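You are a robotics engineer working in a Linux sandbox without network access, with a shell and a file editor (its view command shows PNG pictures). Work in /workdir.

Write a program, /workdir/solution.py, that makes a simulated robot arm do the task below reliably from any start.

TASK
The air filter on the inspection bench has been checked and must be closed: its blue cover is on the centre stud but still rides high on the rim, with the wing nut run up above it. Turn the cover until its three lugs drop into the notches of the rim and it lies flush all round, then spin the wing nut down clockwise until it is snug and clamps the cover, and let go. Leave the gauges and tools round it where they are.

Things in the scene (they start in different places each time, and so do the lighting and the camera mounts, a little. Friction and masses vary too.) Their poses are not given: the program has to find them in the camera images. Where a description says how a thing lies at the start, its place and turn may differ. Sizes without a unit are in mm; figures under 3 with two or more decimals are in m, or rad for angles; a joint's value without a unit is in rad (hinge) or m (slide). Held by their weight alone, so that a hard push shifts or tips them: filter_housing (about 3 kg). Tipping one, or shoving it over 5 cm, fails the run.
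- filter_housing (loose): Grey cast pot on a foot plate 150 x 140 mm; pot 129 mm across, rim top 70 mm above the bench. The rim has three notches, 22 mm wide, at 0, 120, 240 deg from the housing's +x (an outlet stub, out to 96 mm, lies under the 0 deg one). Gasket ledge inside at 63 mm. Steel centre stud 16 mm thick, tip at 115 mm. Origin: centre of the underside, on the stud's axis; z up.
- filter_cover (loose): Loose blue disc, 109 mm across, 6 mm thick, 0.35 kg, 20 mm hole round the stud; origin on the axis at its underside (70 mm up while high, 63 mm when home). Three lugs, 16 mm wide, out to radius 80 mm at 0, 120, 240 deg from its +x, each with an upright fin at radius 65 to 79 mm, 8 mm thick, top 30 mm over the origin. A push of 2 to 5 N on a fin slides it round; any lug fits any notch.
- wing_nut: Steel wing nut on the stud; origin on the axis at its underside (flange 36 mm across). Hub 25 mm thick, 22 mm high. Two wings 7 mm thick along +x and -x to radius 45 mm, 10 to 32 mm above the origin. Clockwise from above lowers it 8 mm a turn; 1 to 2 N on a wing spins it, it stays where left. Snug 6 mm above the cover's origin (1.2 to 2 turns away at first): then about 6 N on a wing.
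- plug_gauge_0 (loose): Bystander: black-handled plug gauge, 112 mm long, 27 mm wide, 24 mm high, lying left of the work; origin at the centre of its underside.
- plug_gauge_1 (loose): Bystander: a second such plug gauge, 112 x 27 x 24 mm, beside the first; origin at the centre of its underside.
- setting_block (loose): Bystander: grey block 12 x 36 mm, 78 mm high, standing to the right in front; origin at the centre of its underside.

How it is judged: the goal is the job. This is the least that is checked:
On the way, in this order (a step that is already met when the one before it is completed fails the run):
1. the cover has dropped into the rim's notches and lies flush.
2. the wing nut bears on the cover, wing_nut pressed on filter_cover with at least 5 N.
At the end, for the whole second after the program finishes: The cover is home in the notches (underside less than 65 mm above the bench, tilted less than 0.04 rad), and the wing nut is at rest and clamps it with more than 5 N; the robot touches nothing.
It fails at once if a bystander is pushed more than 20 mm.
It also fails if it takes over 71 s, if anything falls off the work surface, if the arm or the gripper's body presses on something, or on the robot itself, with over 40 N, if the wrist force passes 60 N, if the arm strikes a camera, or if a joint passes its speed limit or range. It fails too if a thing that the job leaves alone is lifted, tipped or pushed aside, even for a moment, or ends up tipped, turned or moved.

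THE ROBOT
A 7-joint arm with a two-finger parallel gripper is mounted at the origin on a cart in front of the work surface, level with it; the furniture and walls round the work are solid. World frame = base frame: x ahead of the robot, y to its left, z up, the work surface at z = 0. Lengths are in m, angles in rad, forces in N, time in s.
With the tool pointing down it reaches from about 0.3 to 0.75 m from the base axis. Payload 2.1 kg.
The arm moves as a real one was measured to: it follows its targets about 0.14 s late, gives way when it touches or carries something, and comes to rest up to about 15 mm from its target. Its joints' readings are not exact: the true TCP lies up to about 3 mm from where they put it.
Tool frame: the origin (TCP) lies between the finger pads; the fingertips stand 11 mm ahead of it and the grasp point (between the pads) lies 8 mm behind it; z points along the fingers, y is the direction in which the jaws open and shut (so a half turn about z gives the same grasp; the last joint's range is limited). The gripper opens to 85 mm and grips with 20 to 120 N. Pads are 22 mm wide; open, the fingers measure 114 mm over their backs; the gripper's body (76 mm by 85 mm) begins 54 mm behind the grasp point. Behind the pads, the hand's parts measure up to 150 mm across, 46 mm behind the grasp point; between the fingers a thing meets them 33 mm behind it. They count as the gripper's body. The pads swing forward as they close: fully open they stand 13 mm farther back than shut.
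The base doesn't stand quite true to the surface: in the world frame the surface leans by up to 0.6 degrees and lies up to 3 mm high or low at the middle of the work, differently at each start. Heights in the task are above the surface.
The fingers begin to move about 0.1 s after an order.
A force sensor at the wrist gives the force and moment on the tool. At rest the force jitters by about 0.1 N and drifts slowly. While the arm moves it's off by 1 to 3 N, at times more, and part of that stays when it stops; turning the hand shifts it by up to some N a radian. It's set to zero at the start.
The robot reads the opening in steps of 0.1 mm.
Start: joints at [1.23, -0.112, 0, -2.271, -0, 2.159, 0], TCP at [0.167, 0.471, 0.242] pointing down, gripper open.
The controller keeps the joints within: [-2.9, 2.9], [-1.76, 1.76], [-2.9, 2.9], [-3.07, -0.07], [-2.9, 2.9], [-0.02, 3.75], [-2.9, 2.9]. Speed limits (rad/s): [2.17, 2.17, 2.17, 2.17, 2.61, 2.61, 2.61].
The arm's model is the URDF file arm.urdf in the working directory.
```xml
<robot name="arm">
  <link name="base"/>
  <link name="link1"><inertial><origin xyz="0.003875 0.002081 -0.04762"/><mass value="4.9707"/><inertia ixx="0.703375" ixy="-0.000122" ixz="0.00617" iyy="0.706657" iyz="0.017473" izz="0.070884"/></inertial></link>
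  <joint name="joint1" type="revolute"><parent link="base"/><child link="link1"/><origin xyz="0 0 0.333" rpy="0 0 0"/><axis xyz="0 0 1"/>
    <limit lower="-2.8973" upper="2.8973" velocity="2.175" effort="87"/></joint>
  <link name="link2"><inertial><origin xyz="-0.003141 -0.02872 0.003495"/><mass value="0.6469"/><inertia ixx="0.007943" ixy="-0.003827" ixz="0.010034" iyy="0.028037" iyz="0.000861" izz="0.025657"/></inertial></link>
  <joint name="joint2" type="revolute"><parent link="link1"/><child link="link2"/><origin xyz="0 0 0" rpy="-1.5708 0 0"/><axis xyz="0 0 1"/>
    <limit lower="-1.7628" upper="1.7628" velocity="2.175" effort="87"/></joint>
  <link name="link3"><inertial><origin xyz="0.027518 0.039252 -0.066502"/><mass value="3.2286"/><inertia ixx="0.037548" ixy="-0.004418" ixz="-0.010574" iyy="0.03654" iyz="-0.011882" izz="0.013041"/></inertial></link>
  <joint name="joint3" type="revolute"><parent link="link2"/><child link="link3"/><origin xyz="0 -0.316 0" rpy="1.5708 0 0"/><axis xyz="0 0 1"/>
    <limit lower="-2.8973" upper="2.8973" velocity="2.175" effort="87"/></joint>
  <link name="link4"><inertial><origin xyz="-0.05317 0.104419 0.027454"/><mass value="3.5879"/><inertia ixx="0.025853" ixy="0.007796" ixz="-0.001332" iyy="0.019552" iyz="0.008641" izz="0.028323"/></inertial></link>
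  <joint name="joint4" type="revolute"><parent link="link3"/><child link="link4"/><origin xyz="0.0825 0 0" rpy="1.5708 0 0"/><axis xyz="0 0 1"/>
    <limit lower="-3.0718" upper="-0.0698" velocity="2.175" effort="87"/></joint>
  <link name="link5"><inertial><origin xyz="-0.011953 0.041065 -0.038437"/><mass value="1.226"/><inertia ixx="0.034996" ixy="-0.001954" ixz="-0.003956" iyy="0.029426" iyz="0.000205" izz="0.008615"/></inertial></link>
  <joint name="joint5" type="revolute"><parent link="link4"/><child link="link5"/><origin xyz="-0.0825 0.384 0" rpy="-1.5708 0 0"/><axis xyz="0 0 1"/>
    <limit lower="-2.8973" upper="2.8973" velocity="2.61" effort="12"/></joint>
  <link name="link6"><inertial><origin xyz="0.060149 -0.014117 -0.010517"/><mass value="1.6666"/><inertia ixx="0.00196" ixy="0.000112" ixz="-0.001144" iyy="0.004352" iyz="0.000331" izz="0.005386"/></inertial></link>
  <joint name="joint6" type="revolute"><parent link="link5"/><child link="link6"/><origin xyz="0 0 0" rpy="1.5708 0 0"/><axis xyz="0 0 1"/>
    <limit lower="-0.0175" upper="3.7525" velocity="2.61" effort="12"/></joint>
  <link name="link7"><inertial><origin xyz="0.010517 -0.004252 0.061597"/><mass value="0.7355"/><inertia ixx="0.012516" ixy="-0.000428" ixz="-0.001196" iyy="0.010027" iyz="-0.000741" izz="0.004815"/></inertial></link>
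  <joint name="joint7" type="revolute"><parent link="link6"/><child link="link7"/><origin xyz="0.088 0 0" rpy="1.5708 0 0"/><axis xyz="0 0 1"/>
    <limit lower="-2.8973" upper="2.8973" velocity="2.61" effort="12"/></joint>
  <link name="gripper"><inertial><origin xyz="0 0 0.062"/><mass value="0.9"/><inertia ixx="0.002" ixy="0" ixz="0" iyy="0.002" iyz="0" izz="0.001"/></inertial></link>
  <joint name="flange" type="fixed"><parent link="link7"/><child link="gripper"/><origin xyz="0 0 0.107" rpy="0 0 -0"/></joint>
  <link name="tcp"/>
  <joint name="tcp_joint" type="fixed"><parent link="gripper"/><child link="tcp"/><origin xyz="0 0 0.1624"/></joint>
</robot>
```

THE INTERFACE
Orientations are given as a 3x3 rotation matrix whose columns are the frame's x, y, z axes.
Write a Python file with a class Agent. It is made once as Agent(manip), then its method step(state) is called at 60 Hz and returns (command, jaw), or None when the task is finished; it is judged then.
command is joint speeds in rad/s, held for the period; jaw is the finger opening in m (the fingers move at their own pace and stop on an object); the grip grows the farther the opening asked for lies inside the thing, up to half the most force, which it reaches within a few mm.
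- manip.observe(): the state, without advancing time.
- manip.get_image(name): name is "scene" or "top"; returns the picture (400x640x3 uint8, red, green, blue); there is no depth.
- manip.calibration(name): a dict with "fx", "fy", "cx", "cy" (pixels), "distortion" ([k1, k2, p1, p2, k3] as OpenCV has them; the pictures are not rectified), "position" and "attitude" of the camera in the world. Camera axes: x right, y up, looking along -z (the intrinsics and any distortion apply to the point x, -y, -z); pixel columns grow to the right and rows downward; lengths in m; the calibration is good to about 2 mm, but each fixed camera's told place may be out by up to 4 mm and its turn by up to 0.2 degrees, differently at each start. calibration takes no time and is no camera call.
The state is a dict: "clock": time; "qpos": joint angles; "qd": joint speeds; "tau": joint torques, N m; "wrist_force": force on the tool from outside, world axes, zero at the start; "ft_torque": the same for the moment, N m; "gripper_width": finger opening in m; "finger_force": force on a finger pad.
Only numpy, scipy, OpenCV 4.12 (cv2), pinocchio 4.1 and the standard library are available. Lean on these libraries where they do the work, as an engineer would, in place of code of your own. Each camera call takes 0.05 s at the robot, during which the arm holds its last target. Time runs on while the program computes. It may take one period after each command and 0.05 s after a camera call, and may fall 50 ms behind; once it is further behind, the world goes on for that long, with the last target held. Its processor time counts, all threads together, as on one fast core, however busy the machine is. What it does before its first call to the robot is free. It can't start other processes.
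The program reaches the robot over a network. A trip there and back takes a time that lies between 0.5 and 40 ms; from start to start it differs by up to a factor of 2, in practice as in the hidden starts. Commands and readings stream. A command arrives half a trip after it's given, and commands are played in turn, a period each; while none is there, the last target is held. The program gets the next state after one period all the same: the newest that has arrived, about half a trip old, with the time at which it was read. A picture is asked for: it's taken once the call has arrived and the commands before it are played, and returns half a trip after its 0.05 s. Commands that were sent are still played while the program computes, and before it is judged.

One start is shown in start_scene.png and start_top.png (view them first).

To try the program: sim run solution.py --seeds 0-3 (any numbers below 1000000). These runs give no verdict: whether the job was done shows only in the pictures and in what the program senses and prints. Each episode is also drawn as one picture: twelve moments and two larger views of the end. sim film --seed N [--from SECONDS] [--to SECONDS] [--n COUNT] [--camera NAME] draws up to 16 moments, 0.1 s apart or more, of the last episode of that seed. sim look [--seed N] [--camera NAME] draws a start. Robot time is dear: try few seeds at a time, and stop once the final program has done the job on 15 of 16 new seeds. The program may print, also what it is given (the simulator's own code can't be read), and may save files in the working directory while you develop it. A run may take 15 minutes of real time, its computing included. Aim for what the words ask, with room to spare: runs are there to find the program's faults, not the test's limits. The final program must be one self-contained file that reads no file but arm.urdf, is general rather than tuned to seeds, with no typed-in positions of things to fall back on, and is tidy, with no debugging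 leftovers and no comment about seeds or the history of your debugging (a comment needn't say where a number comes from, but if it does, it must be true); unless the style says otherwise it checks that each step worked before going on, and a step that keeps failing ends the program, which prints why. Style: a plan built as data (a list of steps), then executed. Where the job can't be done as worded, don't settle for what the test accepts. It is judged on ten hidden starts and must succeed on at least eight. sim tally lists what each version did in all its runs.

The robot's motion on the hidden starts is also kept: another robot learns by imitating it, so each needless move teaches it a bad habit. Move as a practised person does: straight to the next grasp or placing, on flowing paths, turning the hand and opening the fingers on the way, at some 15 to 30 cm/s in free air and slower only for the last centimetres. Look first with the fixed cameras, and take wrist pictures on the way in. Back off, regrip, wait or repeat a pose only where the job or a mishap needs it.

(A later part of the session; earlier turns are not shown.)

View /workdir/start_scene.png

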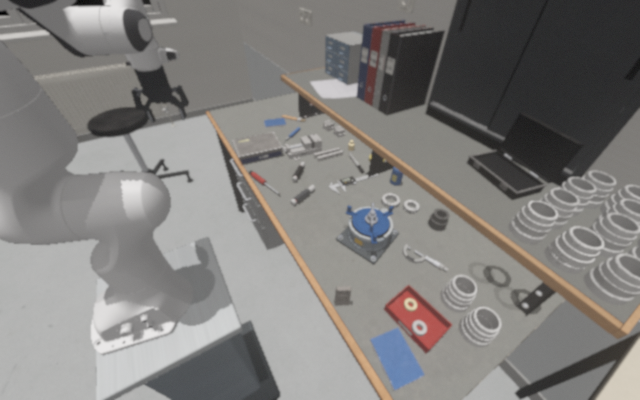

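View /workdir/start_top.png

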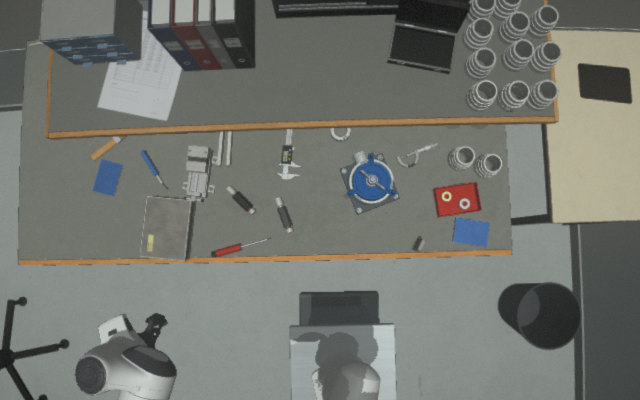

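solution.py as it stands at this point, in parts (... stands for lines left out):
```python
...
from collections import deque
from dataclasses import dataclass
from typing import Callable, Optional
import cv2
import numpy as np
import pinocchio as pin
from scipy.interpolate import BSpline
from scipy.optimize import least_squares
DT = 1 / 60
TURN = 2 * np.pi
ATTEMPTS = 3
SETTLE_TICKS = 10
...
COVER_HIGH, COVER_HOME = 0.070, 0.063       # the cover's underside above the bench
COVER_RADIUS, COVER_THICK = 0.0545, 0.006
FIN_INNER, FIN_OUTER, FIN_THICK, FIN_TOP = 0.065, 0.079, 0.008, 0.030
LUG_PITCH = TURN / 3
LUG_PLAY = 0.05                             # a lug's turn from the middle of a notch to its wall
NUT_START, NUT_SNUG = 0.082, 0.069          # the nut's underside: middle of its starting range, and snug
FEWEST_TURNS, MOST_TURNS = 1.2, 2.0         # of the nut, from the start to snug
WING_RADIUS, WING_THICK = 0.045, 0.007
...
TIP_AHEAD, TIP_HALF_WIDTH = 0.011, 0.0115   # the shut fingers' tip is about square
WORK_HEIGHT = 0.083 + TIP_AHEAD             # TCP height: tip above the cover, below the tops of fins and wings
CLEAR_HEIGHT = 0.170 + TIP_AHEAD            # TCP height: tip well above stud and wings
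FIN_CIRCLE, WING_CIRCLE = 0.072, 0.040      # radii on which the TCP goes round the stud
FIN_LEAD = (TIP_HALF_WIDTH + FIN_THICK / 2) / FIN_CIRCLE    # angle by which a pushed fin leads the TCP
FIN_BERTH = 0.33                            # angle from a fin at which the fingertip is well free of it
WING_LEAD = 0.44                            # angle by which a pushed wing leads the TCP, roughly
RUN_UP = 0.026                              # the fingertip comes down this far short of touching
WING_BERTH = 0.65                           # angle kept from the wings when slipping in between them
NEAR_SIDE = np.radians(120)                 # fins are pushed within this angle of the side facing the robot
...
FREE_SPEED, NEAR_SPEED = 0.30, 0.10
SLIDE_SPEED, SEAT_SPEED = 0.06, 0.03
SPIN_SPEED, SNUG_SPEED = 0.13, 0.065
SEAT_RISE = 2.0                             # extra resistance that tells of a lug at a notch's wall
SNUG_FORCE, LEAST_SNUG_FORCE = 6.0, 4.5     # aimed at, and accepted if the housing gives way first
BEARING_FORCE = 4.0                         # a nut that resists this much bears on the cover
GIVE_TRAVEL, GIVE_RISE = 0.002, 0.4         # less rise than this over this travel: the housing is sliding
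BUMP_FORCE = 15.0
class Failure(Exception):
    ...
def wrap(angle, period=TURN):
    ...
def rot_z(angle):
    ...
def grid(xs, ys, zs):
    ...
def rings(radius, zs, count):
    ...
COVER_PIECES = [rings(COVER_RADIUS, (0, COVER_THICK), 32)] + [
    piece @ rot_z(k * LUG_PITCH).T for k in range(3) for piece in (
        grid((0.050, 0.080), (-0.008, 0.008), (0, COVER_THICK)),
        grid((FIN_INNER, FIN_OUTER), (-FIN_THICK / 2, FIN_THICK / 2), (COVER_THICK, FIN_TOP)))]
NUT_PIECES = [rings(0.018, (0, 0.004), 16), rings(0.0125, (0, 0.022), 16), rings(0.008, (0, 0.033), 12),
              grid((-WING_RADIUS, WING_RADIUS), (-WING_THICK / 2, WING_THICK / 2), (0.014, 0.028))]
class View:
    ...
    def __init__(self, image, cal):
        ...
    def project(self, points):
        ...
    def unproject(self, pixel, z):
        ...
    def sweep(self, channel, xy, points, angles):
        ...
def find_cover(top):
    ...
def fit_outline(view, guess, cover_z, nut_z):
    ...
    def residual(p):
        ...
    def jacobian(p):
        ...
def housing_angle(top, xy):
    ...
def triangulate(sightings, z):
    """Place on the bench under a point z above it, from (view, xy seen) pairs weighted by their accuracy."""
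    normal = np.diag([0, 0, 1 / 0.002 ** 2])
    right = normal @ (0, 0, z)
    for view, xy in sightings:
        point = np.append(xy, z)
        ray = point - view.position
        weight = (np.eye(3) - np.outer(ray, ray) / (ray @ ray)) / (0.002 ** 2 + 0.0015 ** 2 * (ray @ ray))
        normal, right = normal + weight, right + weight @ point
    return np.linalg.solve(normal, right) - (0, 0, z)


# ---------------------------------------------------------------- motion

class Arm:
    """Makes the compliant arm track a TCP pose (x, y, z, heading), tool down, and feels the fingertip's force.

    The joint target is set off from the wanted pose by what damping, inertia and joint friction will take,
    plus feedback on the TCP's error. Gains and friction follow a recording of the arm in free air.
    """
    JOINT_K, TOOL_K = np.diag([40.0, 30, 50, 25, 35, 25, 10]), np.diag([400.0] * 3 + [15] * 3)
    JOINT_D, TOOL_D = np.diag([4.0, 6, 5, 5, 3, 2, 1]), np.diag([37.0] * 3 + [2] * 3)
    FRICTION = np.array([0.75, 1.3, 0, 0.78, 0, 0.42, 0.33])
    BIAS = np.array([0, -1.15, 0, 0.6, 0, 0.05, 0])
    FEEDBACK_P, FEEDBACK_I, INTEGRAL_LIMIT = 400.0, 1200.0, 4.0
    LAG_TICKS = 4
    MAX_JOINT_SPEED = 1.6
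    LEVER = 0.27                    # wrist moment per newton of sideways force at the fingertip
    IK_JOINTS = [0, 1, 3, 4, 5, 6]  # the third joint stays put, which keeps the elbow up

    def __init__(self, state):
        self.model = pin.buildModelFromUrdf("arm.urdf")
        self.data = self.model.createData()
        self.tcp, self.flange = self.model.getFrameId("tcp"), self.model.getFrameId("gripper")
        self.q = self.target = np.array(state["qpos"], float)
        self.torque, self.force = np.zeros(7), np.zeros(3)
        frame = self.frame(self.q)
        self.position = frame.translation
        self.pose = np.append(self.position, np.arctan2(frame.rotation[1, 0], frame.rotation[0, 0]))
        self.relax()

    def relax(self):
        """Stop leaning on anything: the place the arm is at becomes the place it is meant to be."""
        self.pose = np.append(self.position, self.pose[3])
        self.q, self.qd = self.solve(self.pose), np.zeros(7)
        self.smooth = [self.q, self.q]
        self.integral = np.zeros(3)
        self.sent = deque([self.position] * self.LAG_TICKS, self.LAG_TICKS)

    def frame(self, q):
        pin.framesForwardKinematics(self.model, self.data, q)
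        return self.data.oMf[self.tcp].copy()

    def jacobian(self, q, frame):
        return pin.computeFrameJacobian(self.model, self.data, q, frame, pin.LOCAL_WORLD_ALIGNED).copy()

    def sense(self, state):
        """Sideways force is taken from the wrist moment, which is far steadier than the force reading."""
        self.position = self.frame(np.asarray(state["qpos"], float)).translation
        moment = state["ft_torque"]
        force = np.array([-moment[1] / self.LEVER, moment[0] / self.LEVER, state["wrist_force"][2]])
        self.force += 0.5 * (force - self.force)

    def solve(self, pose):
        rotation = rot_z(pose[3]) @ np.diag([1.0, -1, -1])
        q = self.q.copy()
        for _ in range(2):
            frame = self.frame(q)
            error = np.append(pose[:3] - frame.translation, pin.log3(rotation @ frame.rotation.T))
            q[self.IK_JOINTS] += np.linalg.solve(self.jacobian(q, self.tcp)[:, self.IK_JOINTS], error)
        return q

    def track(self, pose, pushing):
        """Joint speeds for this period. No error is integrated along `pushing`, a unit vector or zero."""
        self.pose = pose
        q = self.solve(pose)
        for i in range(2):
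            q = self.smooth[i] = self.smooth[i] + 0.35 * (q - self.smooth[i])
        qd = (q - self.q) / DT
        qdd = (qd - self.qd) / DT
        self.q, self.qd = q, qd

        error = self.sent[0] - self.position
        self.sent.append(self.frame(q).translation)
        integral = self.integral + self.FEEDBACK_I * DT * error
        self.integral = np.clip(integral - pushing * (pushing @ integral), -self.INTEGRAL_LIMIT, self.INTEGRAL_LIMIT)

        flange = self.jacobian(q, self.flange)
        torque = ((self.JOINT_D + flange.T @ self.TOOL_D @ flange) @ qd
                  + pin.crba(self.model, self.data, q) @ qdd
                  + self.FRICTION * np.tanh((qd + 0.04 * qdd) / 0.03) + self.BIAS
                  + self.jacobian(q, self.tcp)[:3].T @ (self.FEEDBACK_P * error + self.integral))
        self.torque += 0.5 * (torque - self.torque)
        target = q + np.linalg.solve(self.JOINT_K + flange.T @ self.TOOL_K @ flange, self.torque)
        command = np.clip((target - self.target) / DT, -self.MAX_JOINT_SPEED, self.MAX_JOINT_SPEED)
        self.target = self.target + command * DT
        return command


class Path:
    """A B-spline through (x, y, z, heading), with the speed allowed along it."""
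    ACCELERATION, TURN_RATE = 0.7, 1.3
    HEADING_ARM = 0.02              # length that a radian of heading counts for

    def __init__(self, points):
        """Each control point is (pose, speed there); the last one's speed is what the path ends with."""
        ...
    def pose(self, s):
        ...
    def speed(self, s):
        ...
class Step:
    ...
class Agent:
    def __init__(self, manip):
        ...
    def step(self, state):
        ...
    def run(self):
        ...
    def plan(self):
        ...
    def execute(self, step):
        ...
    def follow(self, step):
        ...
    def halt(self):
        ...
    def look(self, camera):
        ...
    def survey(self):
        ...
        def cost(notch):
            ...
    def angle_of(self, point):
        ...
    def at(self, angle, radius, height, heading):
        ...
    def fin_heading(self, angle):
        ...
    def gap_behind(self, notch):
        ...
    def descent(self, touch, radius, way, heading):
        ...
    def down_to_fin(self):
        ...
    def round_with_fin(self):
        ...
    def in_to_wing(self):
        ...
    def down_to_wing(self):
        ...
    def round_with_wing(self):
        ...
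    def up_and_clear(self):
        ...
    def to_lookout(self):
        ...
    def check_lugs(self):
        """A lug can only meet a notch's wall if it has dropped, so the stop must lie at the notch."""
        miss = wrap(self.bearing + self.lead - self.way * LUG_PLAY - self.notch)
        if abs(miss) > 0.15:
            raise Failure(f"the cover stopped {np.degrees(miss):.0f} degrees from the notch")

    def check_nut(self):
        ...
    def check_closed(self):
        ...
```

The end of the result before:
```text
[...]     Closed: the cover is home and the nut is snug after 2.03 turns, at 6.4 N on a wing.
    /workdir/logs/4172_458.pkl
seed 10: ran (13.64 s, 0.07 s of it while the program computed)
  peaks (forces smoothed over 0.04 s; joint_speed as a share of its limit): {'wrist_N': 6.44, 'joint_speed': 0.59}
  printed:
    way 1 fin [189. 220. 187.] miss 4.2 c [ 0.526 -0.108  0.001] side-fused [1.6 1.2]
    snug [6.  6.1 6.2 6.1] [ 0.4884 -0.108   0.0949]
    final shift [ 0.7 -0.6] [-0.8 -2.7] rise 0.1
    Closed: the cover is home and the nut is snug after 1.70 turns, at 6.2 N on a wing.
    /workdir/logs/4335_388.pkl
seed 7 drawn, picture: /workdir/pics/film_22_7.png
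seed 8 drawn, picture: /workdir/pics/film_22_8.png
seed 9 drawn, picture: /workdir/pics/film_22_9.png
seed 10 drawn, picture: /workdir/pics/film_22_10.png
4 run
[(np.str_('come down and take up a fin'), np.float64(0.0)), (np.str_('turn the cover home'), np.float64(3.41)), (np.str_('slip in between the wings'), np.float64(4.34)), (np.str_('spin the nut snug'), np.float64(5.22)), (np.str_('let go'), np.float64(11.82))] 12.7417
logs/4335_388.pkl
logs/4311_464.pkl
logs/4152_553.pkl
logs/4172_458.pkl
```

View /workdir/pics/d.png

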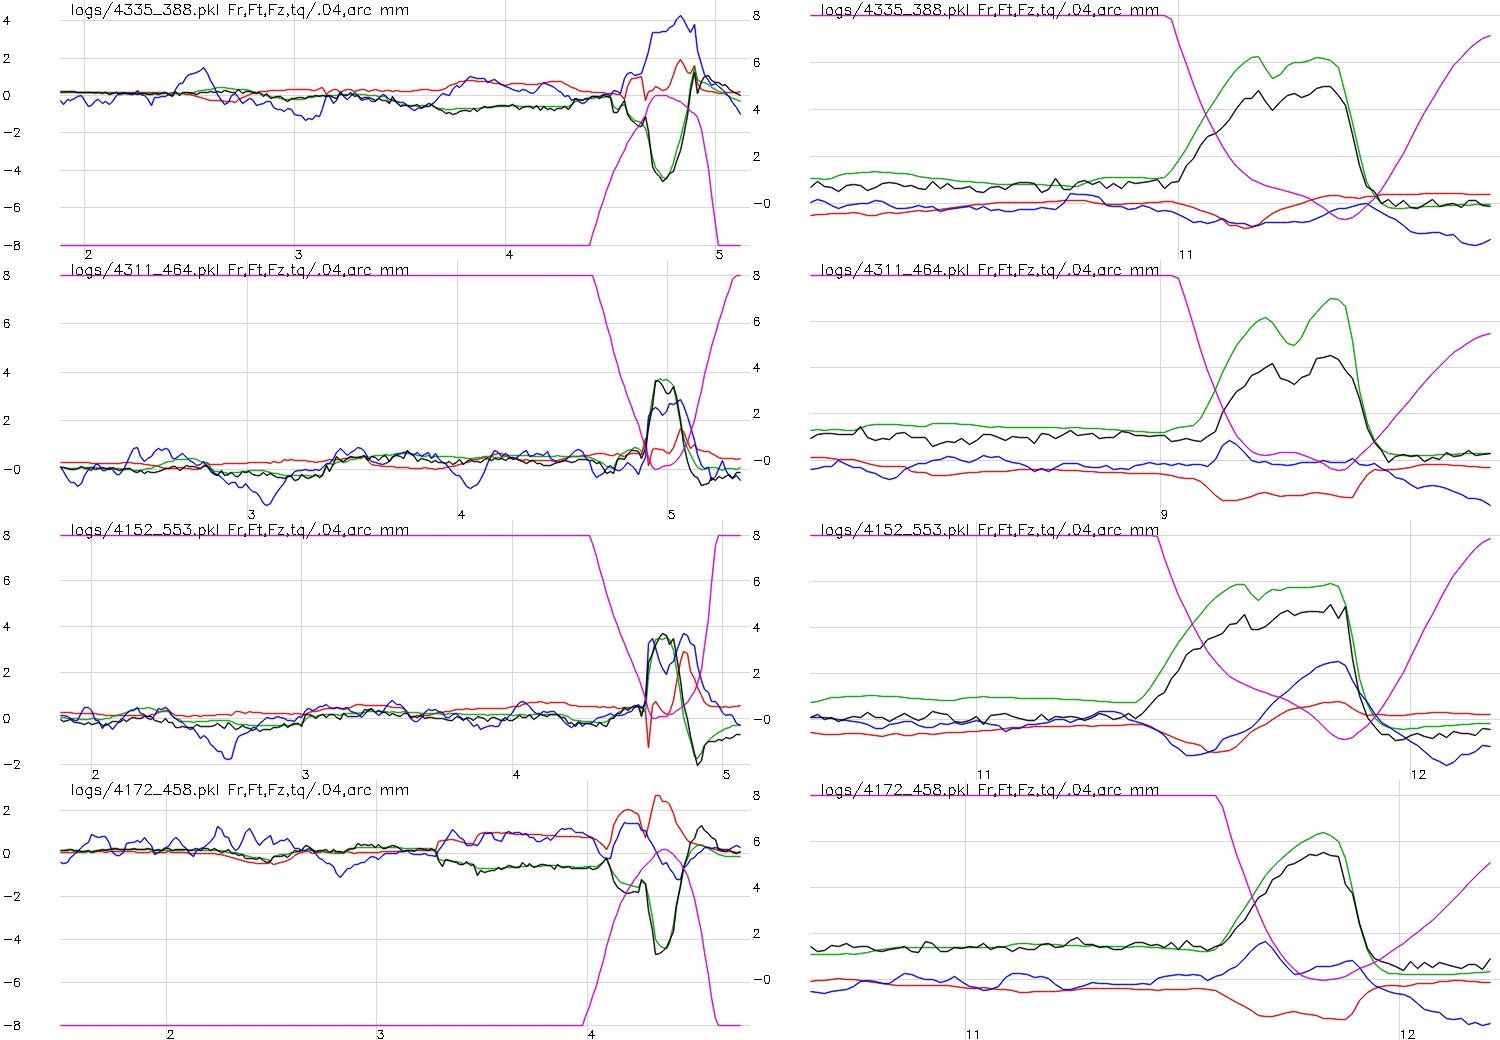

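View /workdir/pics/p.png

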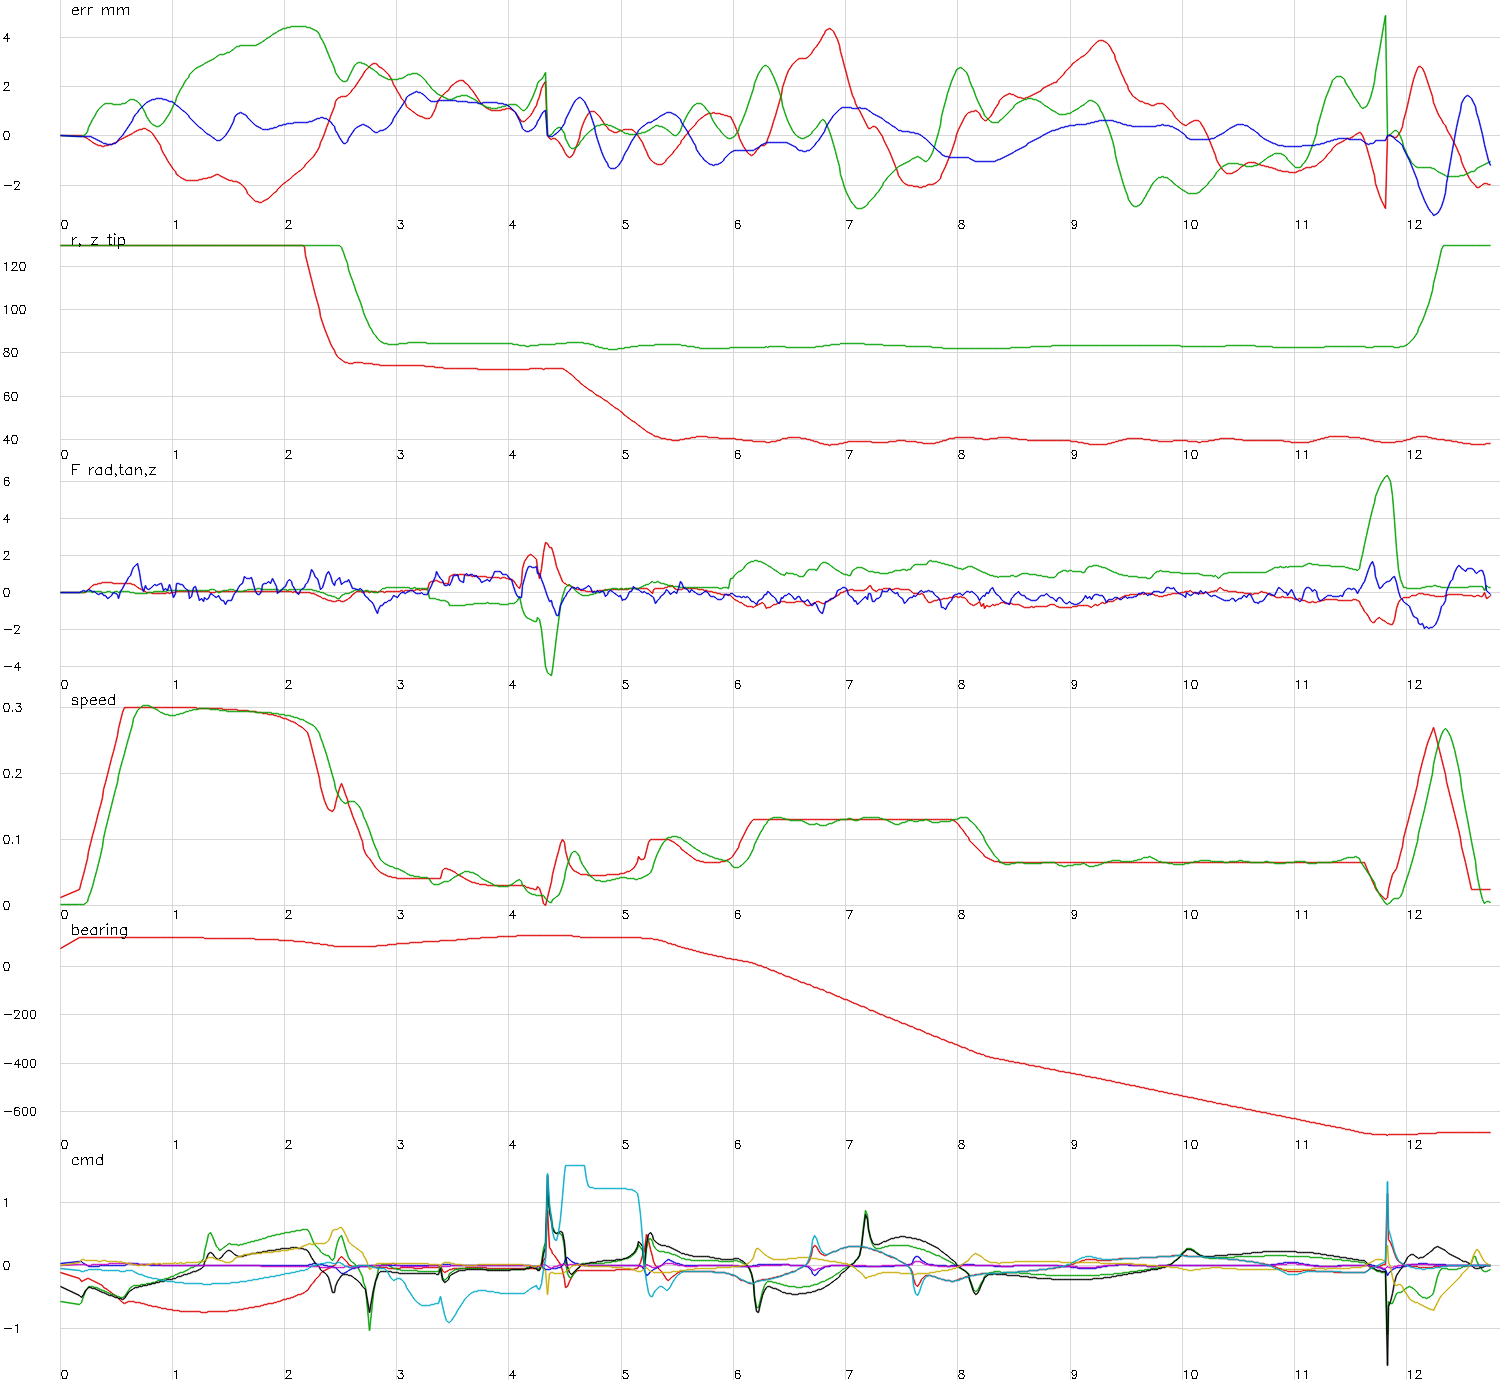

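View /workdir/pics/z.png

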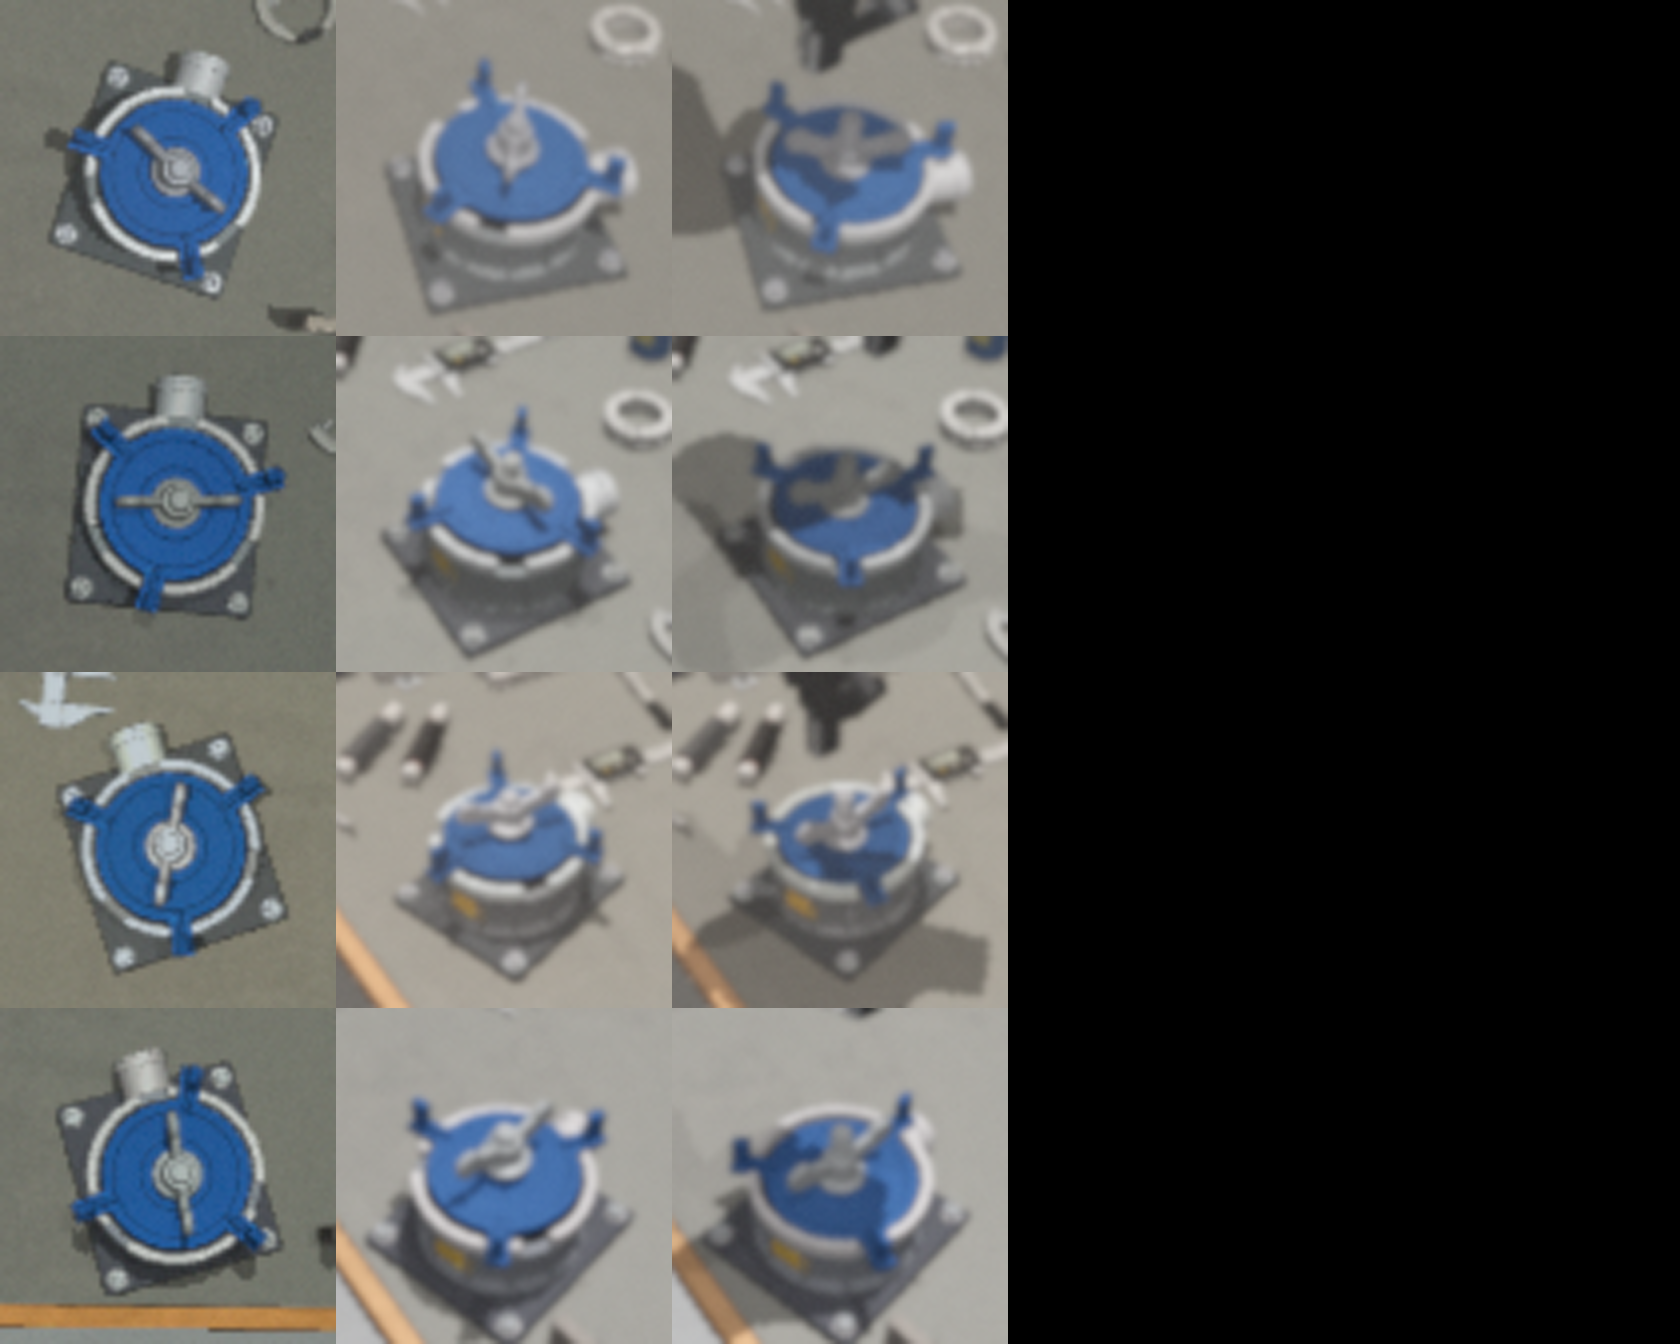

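```bash
cd /workdir; python3 - <<'E'
s=open('solution.py').read()
def R(a,b):
    global s
    assert a in s,a
    s=s.replace(a,b)
R('''        miss = wrap(self.bearing + self.lead - self.way * LUG_PLAY - self.notch)
        if abs(miss) > 0.15:
            raise Failure(f"the cover stopped {np.degrees(miss):.0f} degrees from the notch")''','''        past = self.way * wrap(self.bearing + self.lead - self.notch) - LUG_PLAY
        if not -0.12 < past < 0.22:
            raise Failure(f"the cover stopped {np.degrees(past):+.0f} degrees from the notch's wall")''')
R("A B-spline through (x, y, z, heading)","A B-spline in (x, y, z, heading)")
open('solution.py','w').write(s)
E
sed -n '1,55p;/^class Step/,$p' solution.py; awk 'length>120' solution.py
```

```bash
cd /workdir; sim run solution.py --seeds 100-107 | grep -v drawn
```

```text
"""Close the air filter: turn its cover into the notches, then run the wing nut down snug.

The shut fingers serve as one fingertip. It pushes a fin round until the lugs stop in the notches, slips
inward between the wings and cranks the nut clockwise in unbroken circles, so no regrip is needed.
Both pushes end on force and are kept light, because the housing slides easily on the bench.
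"""
from collections import deque
from dataclasses import dataclass
from typing import Callable, Optional

import cv2
import numpy as np
import pinocchio as pin
from scipy.interpolate import BSpline
from scipy.optimize import least_squares

DT = 1 / 60
TURN = 2 * np.pi
ATTEMPTS = 3
SETTLE_TICKS = 10

# The parts (m, rad).
COVER_HIGH, COVER_HOME = 0.070, 0.063       # the cover's underside above the bench
COVER_RADIUS, COVER_THICK = 0.0545, 0.006
FIN_INNER, FIN_OUTER, FIN_THICK, FIN_TOP = 0.065, 0.079, 0.008, 0.030
LUG_PITCH = TURN / 3
LUG_PLAY = 0.05                             # a lug's turn from the middle of a notch to its wall
NUT_START, NUT_SNUG = 0.082, 0.069          # the nut's underside: middle of its starting range, and snug
FEWEST_TURNS, MOST_TURNS = 1.2, 2.0         # of the nut, from the start to snug
WING_RADIUS, WING_THICK = 0.045, 0.007

# The fingertip and its paths (m, rad).
TIP_AHEAD, TIP_HALF_WIDTH = 0.011, 0.0115   # the shut fingers' tip is about square
WORK_HEIGHT = 0.083 + TIP_AHEAD             # TCP height: tip above the cover, below the tops of fins and wings
CLEAR_HEIGHT = 0.170 + TIP_AHEAD            # TCP height: tip well above stud and wings
FIN_CIRCLE, WING_CIRCLE = 0.072, 0.040      # radii on which the TCP goes round the stud
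FIN_LEAD = (TIP_HALF_WIDTH + FIN_THICK / 2) / FIN_CIRCLE    # angle by which a pushed fin leads the TCP
FIN_BERTH = 0.33                            # angle from a fin at which the fingertip is well free of it
WING_LEAD = 0.44                            # angle by which a pushed wing leads the TCP, roughly
RUN_UP = 0.026                              # the fingertip comes down this far short of touching
WING_BERTH = 0.65                           # angle kept from the wings when slipping in between them
NEAR_SIDE = np.radians(120)                 # fins are pushed within this angle of the side facing the robot

# Speeds (m/s) and pushes (N).
FREE_SPEED, NEAR_SPEED = 0.30, 0.10
SLIDE_SPEED, SEAT_SPEED = 0.06, 0.03
SPIN_SPEED, SNUG_SPEED = 0.13, 0.065
SEAT_RISE = 2.0                             # extra resistance that tells of a lug at a notch's wall
SNUG_FORCE, LEAST_SNUG_FORCE = 6.0, 4.5     # aimed at, and accepted if the housing gives way first
BEARING_FORCE = 4.0                         # a nut that resists this much bears on the cover
GIVE_TRAVEL, GIVE_RISE = 0.002, 0.4         # less rise than this over this travel: the housing is sliding
BUMP_FORCE = 15.0


class Failure(Exception):
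class Step:
    """One stroke of the plan. Its path is laid out from wherever the previous stroke ended."""
    name: str
    path: Callable[[], Path]
    way: int = 0                                # of a push round the stud: +1 anticlockwise, -1 clockwise
    stop_force: Optional[Callable[[], float]] = None    # the stroke must end on this resistance,
    give_force: float = np.inf                  # or on one above this that has ceased to grow
    bump_force: float = BUMP_FORCE
    check: Optional[Callable[[], None]] = None


class Agent:
    def __init__(self, manip):
        cv2.setNumThreads(1)
        self.manip = manip
        self.arm = Arm(manip.observe())
        self.lookout = self.arm.pose            # here the arm hides nothing from the cameras
        self.speed = 0.0
        self.centre = np.zeros(3)               # the stud's foot on the bench, once seen
        self.bearing = 0.0                      # the TCP's measured angle round the stud, not wrapped
        self.pushes = deque([0.0], 12)          # the latest resistances felt along a push
        self.slid = np.zeros(3)                 # how far the housing gave way at the end of the last push
        self.nut_turns = self.nut_force = 0.0
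        self.let_go = False                     # of a snug nut: from then on, trying again can't help
        self.program = self.run()

    def step(self, state):
        self.arm.sense(state)
        self.bearing += wrap(self.angle_of(self.arm.position) - self.bearing)
        command = next(self.program, None)
        return None if command is None else (command, 0.0)

    def run(self):
        for attempt in range(1, ATTEMPTS + 1):
            try:
                self.survey()
                for step in self.plan():
                    yield from self.execute(step)
                print(f"Closed: the cover is home and the nut is snug after {self.nut_turns:.2f} turns, "
                      f"at {self.nut_force:.1f} N on a wing.")
                return
            except Failure as why:
                print(f"Attempt {attempt} failed: {why}.")
            if self.let_go:
                break
            self.halt()
            yield from self.execute(Step("withdraw", self.to_lookout, bump_force=np.inf))
        print("Giving up.")

    def plan(self):
        nut = [Step("spin the nut snug", self.round_with_wing, way=-1,
                    stop_force=lambda: SNUG_FORCE, give_force=BEARING_FORCE, check=self.check_nut),
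               Step("let go", self.up_and_clear, check=self.check_closed)]
        if self.seated:
            return [Step("come down behind a wing", self.down_to_wing)] + nut
        return [Step("come down and take up a fin", self.down_to_fin, way=self.way),
                Step("turn the cover home", self.round_with_fin, way=self.way,
                     stop_force=lambda: max(np.median(self.pushes), 0.7) + SEAT_RISE, check=self.check_lugs),
                Step("slip in between the wings", self.in_to_wing)] + nut

    def execute(self, step):
        try:
            yield from self.follow(step)
            if step.check:
                step.check()
        except Failure as why:
            raise Failure(f"{step.name}: {why}") from None

    def follow(self, step):
        """Run along the step's path, easing off as a push nears its stop force."""
        path, stop_force = step.path(), step.stop_force() if step.stop_force else np.inf
        s, mark_place, mark_push = 0.0, self.arm.position, 0.0
        while s < path.length:
            if np.linalg.norm(self.arm.force) > step.bump_force:
                raise Failure(f"unexpected force {self.arm.force.round(1)} N")
            pushing = step.way * rot_z(self.bearing)[:, 1]
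            push = -self.arm.force @ pushing
            self.pushes.append(push)
            if push < step.give_force or push > mark_push + GIVE_RISE:
                mark_place, mark_push = self.arm.position, push
            if min(list(self.pushes)[-3:]) > stop_force or (self.arm.position - mark_place) @ pushing > GIVE_TRAVEL:
                self.slid = self.arm.position - mark_place
                self.halt()
                return
            easing = np.clip(1.6 - 1.4 * push / stop_force, 0, 1)
            self.speed = min(easing * path.speed(s), self.speed + Path.ACCELERATION * DT)
            s += self.speed * DT
            yield self.arm.track(path.pose(s), pushing)
        if step.stop_force:
            raise Failure("met no stop")
        if path.end_speed == 0:
            for _ in range(SETTLE_TICKS):
                yield self.arm.track(path.pose(s), np.zeros(3))

    def halt(self):
        self.speed = 0.0
        self.arm.relax()

    # -- looking

    def look(self, camera):
        return View(self.manip.get_image(camera), self.manip.calibration(camera))

    def survey(self):
        """Find the stud and the angles of the wings, of the fin to push and of its notch."""
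        top, side = self.look("top"), self.look("scene")
        above = fit_outline(top, find_cover(top), COVER_HIGH, NUT_START)
        housing = housing_angle(top, above[:2])
        turn = wrap(housing - above[2], LUG_PITCH)
        self.seated = abs(turn) < 2 * LUG_PLAY
        cover_z, nut_z = (COVER_HOME, (NUT_START + NUT_SNUG) / 2) if self.seated else (COVER_HIGH, NUT_START)
        if self.seated:
            above = fit_outline(top, above, cover_z, nut_z)
        self.side_fit = fit_outline(side, above, cover_z, nut_z)
        self.centre = triangulate([(top, above[:2]), (side, self.side_fit[:2])], cover_z + COVER_THICK)
        self.wing = above[3]
        self.way = 1 if turn > 0 else -1
        self.facing = self.angle_of(np.zeros(3))

        def cost(notch):
            """Travel in metres; heavier for strokes round the far side, where the shelf is near the hand."""
            landing = notch - turn - self.way * (FIN_BERTH + RUN_UP / FIN_CIRCLE / 2)
            gap = self.gap_behind(notch)
            beyond = max(abs(a - self.facing) for a in (landing, gap, notch)) - NEAR_SIDE
            flight = np.linalg.norm(self.at(landing, FIN_CIRCLE, 0, 0)[:2] - self.arm.pose[:2])
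            return flight + 3 * FIN_CIRCLE * abs(gap - notch) + 10 * max(beyond, 0)

        self.notch = min((self.facing + wrap(housing + k * LUG_PITCH - self.facing) for k in range(3)), key=cost)
        self.fin = self.notch - turn
        self.lead = self.way * FIN_LEAD

    # -- paths

    def angle_of(self, point):
        return np.arctan2(point[1] - self.centre[1], point[0] - self.centre[0])

    def at(self, angle, radius, height, heading):
        return np.append(self.centre + (radius * np.cos(angle), radius * np.sin(angle), height), heading)

    def fin_heading(self, angle):
        """The hand's heading that keeps the fingertip flat on a fin at this angle, by its handiest side."""
        middle = (self.fin + self.notch) / 2
        return wrap(middle, TURN / 4) + angle - middle

    def gap_behind(self, notch):
        """Nearest angle, back from a seated fin, at which the fingertip can pass inward between the wings."""
        angle = notch - self.way * FIN_BERTH
        while abs(wrap(angle - self.wing, np.pi)) < WING_BERTH:
            angle -= self.way * 0.02
        return angle

    def descent(self, touch, radius, way, heading):
        """Control points that fly over and swing down onto a circle, just short of the angle `touch`."""
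        start, run_up = self.arm.pose, way * RUN_UP / radius
        above = self.at(touch - run_up, radius, CLEAR_HEIGHT, heading)
        halfway = (start + above) / 2
        halfway[2] = max(start[2], above[2])
        return [(start, FREE_SPEED), (halfway, FREE_SPEED), (above, FREE_SPEED),
                (self.at(touch - 0.95 * run_up, radius, WORK_HEIGHT + 0.025, heading), 0.18),
                (self.at(touch - 0.8 * run_up, radius, WORK_HEIGHT, heading), 0.08)]

    def down_to_fin(self):
        touch, heading = self.fin - self.lead, self.fin_heading(self.fin)
        return Path(self.descent(touch, FIN_CIRCLE, self.way, heading) + [
            (self.at(touch + self.way * a, FIN_CIRCLE, WORK_HEIGHT, heading + self.way * max(a, 0)), 0.04)
            for a in (-0.12, 0, 0.08, 0.16)])

    def round_with_fin(self):
        first = self.fin + wrap(self.angle_of(self.arm.pose) + self.lead - self.fin)
        fins = np.linspace(first, self.notch + self.way * 0.30, 14)[1:]
        speeds = np.interp(self.way * (fins - self.notch), (-0.25, -0.08), (SLIDE_SPEED, SEAT_SPEED))
        return Path([(self.arm.pose, speeds[0])] + [
            (self.at(a - self.lead, FIN_CIRCLE, WORK_HEIGHT, self.fin_heading(a)), v) for a, v in zip(fins, speeds)])

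    def in_to_wing(self):
        """Off the fin and inward, while the hand turns to heading zero, with its narrow side to the shelf."""
        start, first, gap = self.arm.pose, self.notch - self.way * FIN_BERTH, self.gap_behind(self.notch)
        stations = [(a, FIN_CIRCLE - 0.003) for a in np.linspace(first, gap, 1 + round(abs(gap - first) / 0.15))]
        stations += [(gap, 0.056), (gap, WING_CIRCLE + 0.002)]
        headings = np.linspace(start[3], 0, len(stations))
        return Path([(start, NEAR_SPEED)]
                    + [(self.at(a, r, WORK_HEIGHT, h), NEAR_SPEED) for (a, r), h in zip(stations, headings)]
                    + [(self.at(gap - 0.15, WING_CIRCLE, WORK_HEIGHT, 0.0), SNUG_SPEED)])

    def down_to_wing(self):
        touch = self.facing + wrap(self.wing - self.facing, np.pi) + WING_LEAD
        return Path(self.descent(touch, WING_CIRCLE, -1, 0.0)
                    + [(self.at(touch + 0.25, WING_CIRCLE, WORK_HEIGHT, 0.0), SNUG_SPEED)])

    def round_with_wing(self):
        """Clockwise circles: gently onto the wing, briskly while the nut can't be snug yet, then gently again."""
        first = self.bearing + wrap(self.angle_of(self.arm.pose) - self.bearing)
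        self.wing_touch = first - (first - self.wing) % np.pi + WING_LEAD
        angles = np.arange(first, self.wing_touch - (MOST_TURNS + 0.3) * TURN, -0.15)[1:]
        brisk = SNUG_SPEED if self.seated else SPIN_SPEED
        speeds = np.interp((self.wing_touch - angles) / TURN,
                           (-0.12, -0.04, 0.03, 0.10, FEWEST_TURNS - 0.15, FEWEST_TURNS - 0.03),
                           (NEAR_SPEED, SNUG_SPEED, SNUG_SPEED, brisk, brisk, SNUG_SPEED))
        return Path([(self.arm.pose, speeds[0])]
                    + [(self.at(a, WING_CIRCLE, WORK_HEIGHT, 0.0), v) for a, v in zip(angles, speeds)])

    def up_and_clear(self):
        start, back = self.arm.pose, self.bearing + 0.2
        return Path([(start, NEAR_SPEED),
                     (self.at(back, WING_CIRCLE, WORK_HEIGHT, start[3]), NEAR_SPEED),
                     (self.at(back, WING_CIRCLE, WORK_HEIGHT + 0.02, start[3]), FREE_SPEED),
                     (self.at(back, WING_CIRCLE, CLEAR_HEIGHT + 0.02, start[3]), 0.0)])

    def to_lookout(self):
        """After a mishap: straight up, then out of the cameras' way."""
        start = self.arm.pose
        return Path([(start, NEAR_SPEED)]
                    + [(np.r_[start[:2], max(z, start[2]), start[3]], FREE_SPEED)
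                       for z in (CLEAR_HEIGHT, self.lookout[2])]
                    + [(self.lookout, 0.0)])

    # -- checks

    def check_lugs(self):
        """A lug can only meet a notch's wall if it has dropped, so the stop must lie at the notch."""
        past = self.way * wrap(self.bearing + self.lead - self.notch) - LUG_PLAY
        if not -0.12 < past < 0.22:
            raise Failure(f"the cover stopped {np.degrees(past):+.0f} degrees from the notch's wall")

    def check_nut(self):
        """On a cover that is not home the nut would come to a stop most of a turn too soon."""
        self.nut_turns += (self.wing_touch - self.bearing) / TURN
        if self.nut_turns < FEWEST_TURNS - 0.1:
            raise Failure(f"the nut stopped after only {self.nut_turns:.2f} turns")
        self.nut_force = max(self.pushes)
        if self.nut_force < LEAST_SNUG_FORCE:
            raise Failure(f"the housing gave way at {self.nut_force:.1f} N")

    def check_closed(self):
        """Seen from the side, a cover that rides high seems to lie farther off than one that is home."""
        self.let_go = True
        side = self.look("scene")
        guess = np.r_[self.side_fit[:2] + self.slid[:2], self.notch, self.bearing - 0.2 - WING_LEAD]
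        fit = fit_outline(side, guess, COVER_HOME, NUT_SNUG)
        ray = np.append(guess[:2], COVER_HOME) - side.position
        rise = -ray[2] * ((fit - guess)[:2] @ ray[:2]) / (ray[:2] @ ray[:2])
        if rise > 0.005:
            raise Failure(f"the cover seems to ride {1000 * rise:.0f} mm high")
```

```text
seed 100: ran (11.37 s)
  peaks (forces smoothed over 0.04 s; joint_speed as a share of its limit): {'wrist_N': 6.72, 'joint_speed': 0.58}
  printed:
    Closed: the cover is home and the nut is snug after 1.50 turns, at 6.5 N on a wing.
seed 101: ran (11.64 s, 0.06 s of it while the program computed)
  peaks (forces smoothed over 0.04 s; joint_speed as a share of its limit): {'wrist_N': 6.18, 'joint_speed': 0.59}
  printed:
    Closed: the cover is home and the nut is snug after 1.31 turns, at 6.4 N on a wing.
seed 102: ran (12.02 s, 0.08 s of it while the program computed)
  peaks (forces smoothed over 0.04 s; joint_speed as a share of its limit): {'wrist_N': 7.48, 'joint_speed': 0.59}
  printed:
    Closed: the cover is home and the nut is snug after 1.29 turns, at 6.8 N on a wing.
seed 103: ran (12.45 s)
  peaks (forces smoothed over 0.04 s; joint_speed as a share of its limit): {'wrist_N': 6.84, 'joint_speed': 0.55}
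  printed:
    Closed: the cover is home and the nut is snug after 1.50 turns, at 6.8 N on a wing.
seed 104: ran (12.9 s, 0.07 s of it while the program computed)
  peaks (forces smoothed over 0.04 s; joint_speed as a share of its limit): {'wrist_N': 6.78, 'joint_speed': 0.36}
  printed:
    Closed: the cover is home and the nut is snug after 1.56 turns, at 6.2 N on a wing.
seed 105: ran (13.42 s, 0.06 s of it while the program computed)
  peaks (forces smoothed over 0.04 s; joint_speed as a share of its limit): {'wrist_N': 6.78, 'joint_speed': 0.6}
  printed:
    Closed: the cover is home and the nut is snug after 1.61 turns, at 6.3 N on a wing.
seed 106: ran (12.64 s, 0.07 s of it while the program computed)
  peaks (forces smoothed over 0.04 s; joint_speed as a share of its limit): {'wrist_N': 6.49, 'joint_speed': 0.45}
  printed:
    Closed: the cover is home and the nut is snug after 1.79 turns, at 6.2 N on a wing.
seed 107: ran (13.16 s)
  peaks (forces smoothed over 0.04 s; joint_speed as a share of its limit): {'wrist_N': 5.96, 'joint_speed': 0.53}
  printed:
    Closed: the cover is home and the nut is snug after 1.90 turns, at 6.4 N on a wing.
8 run
```

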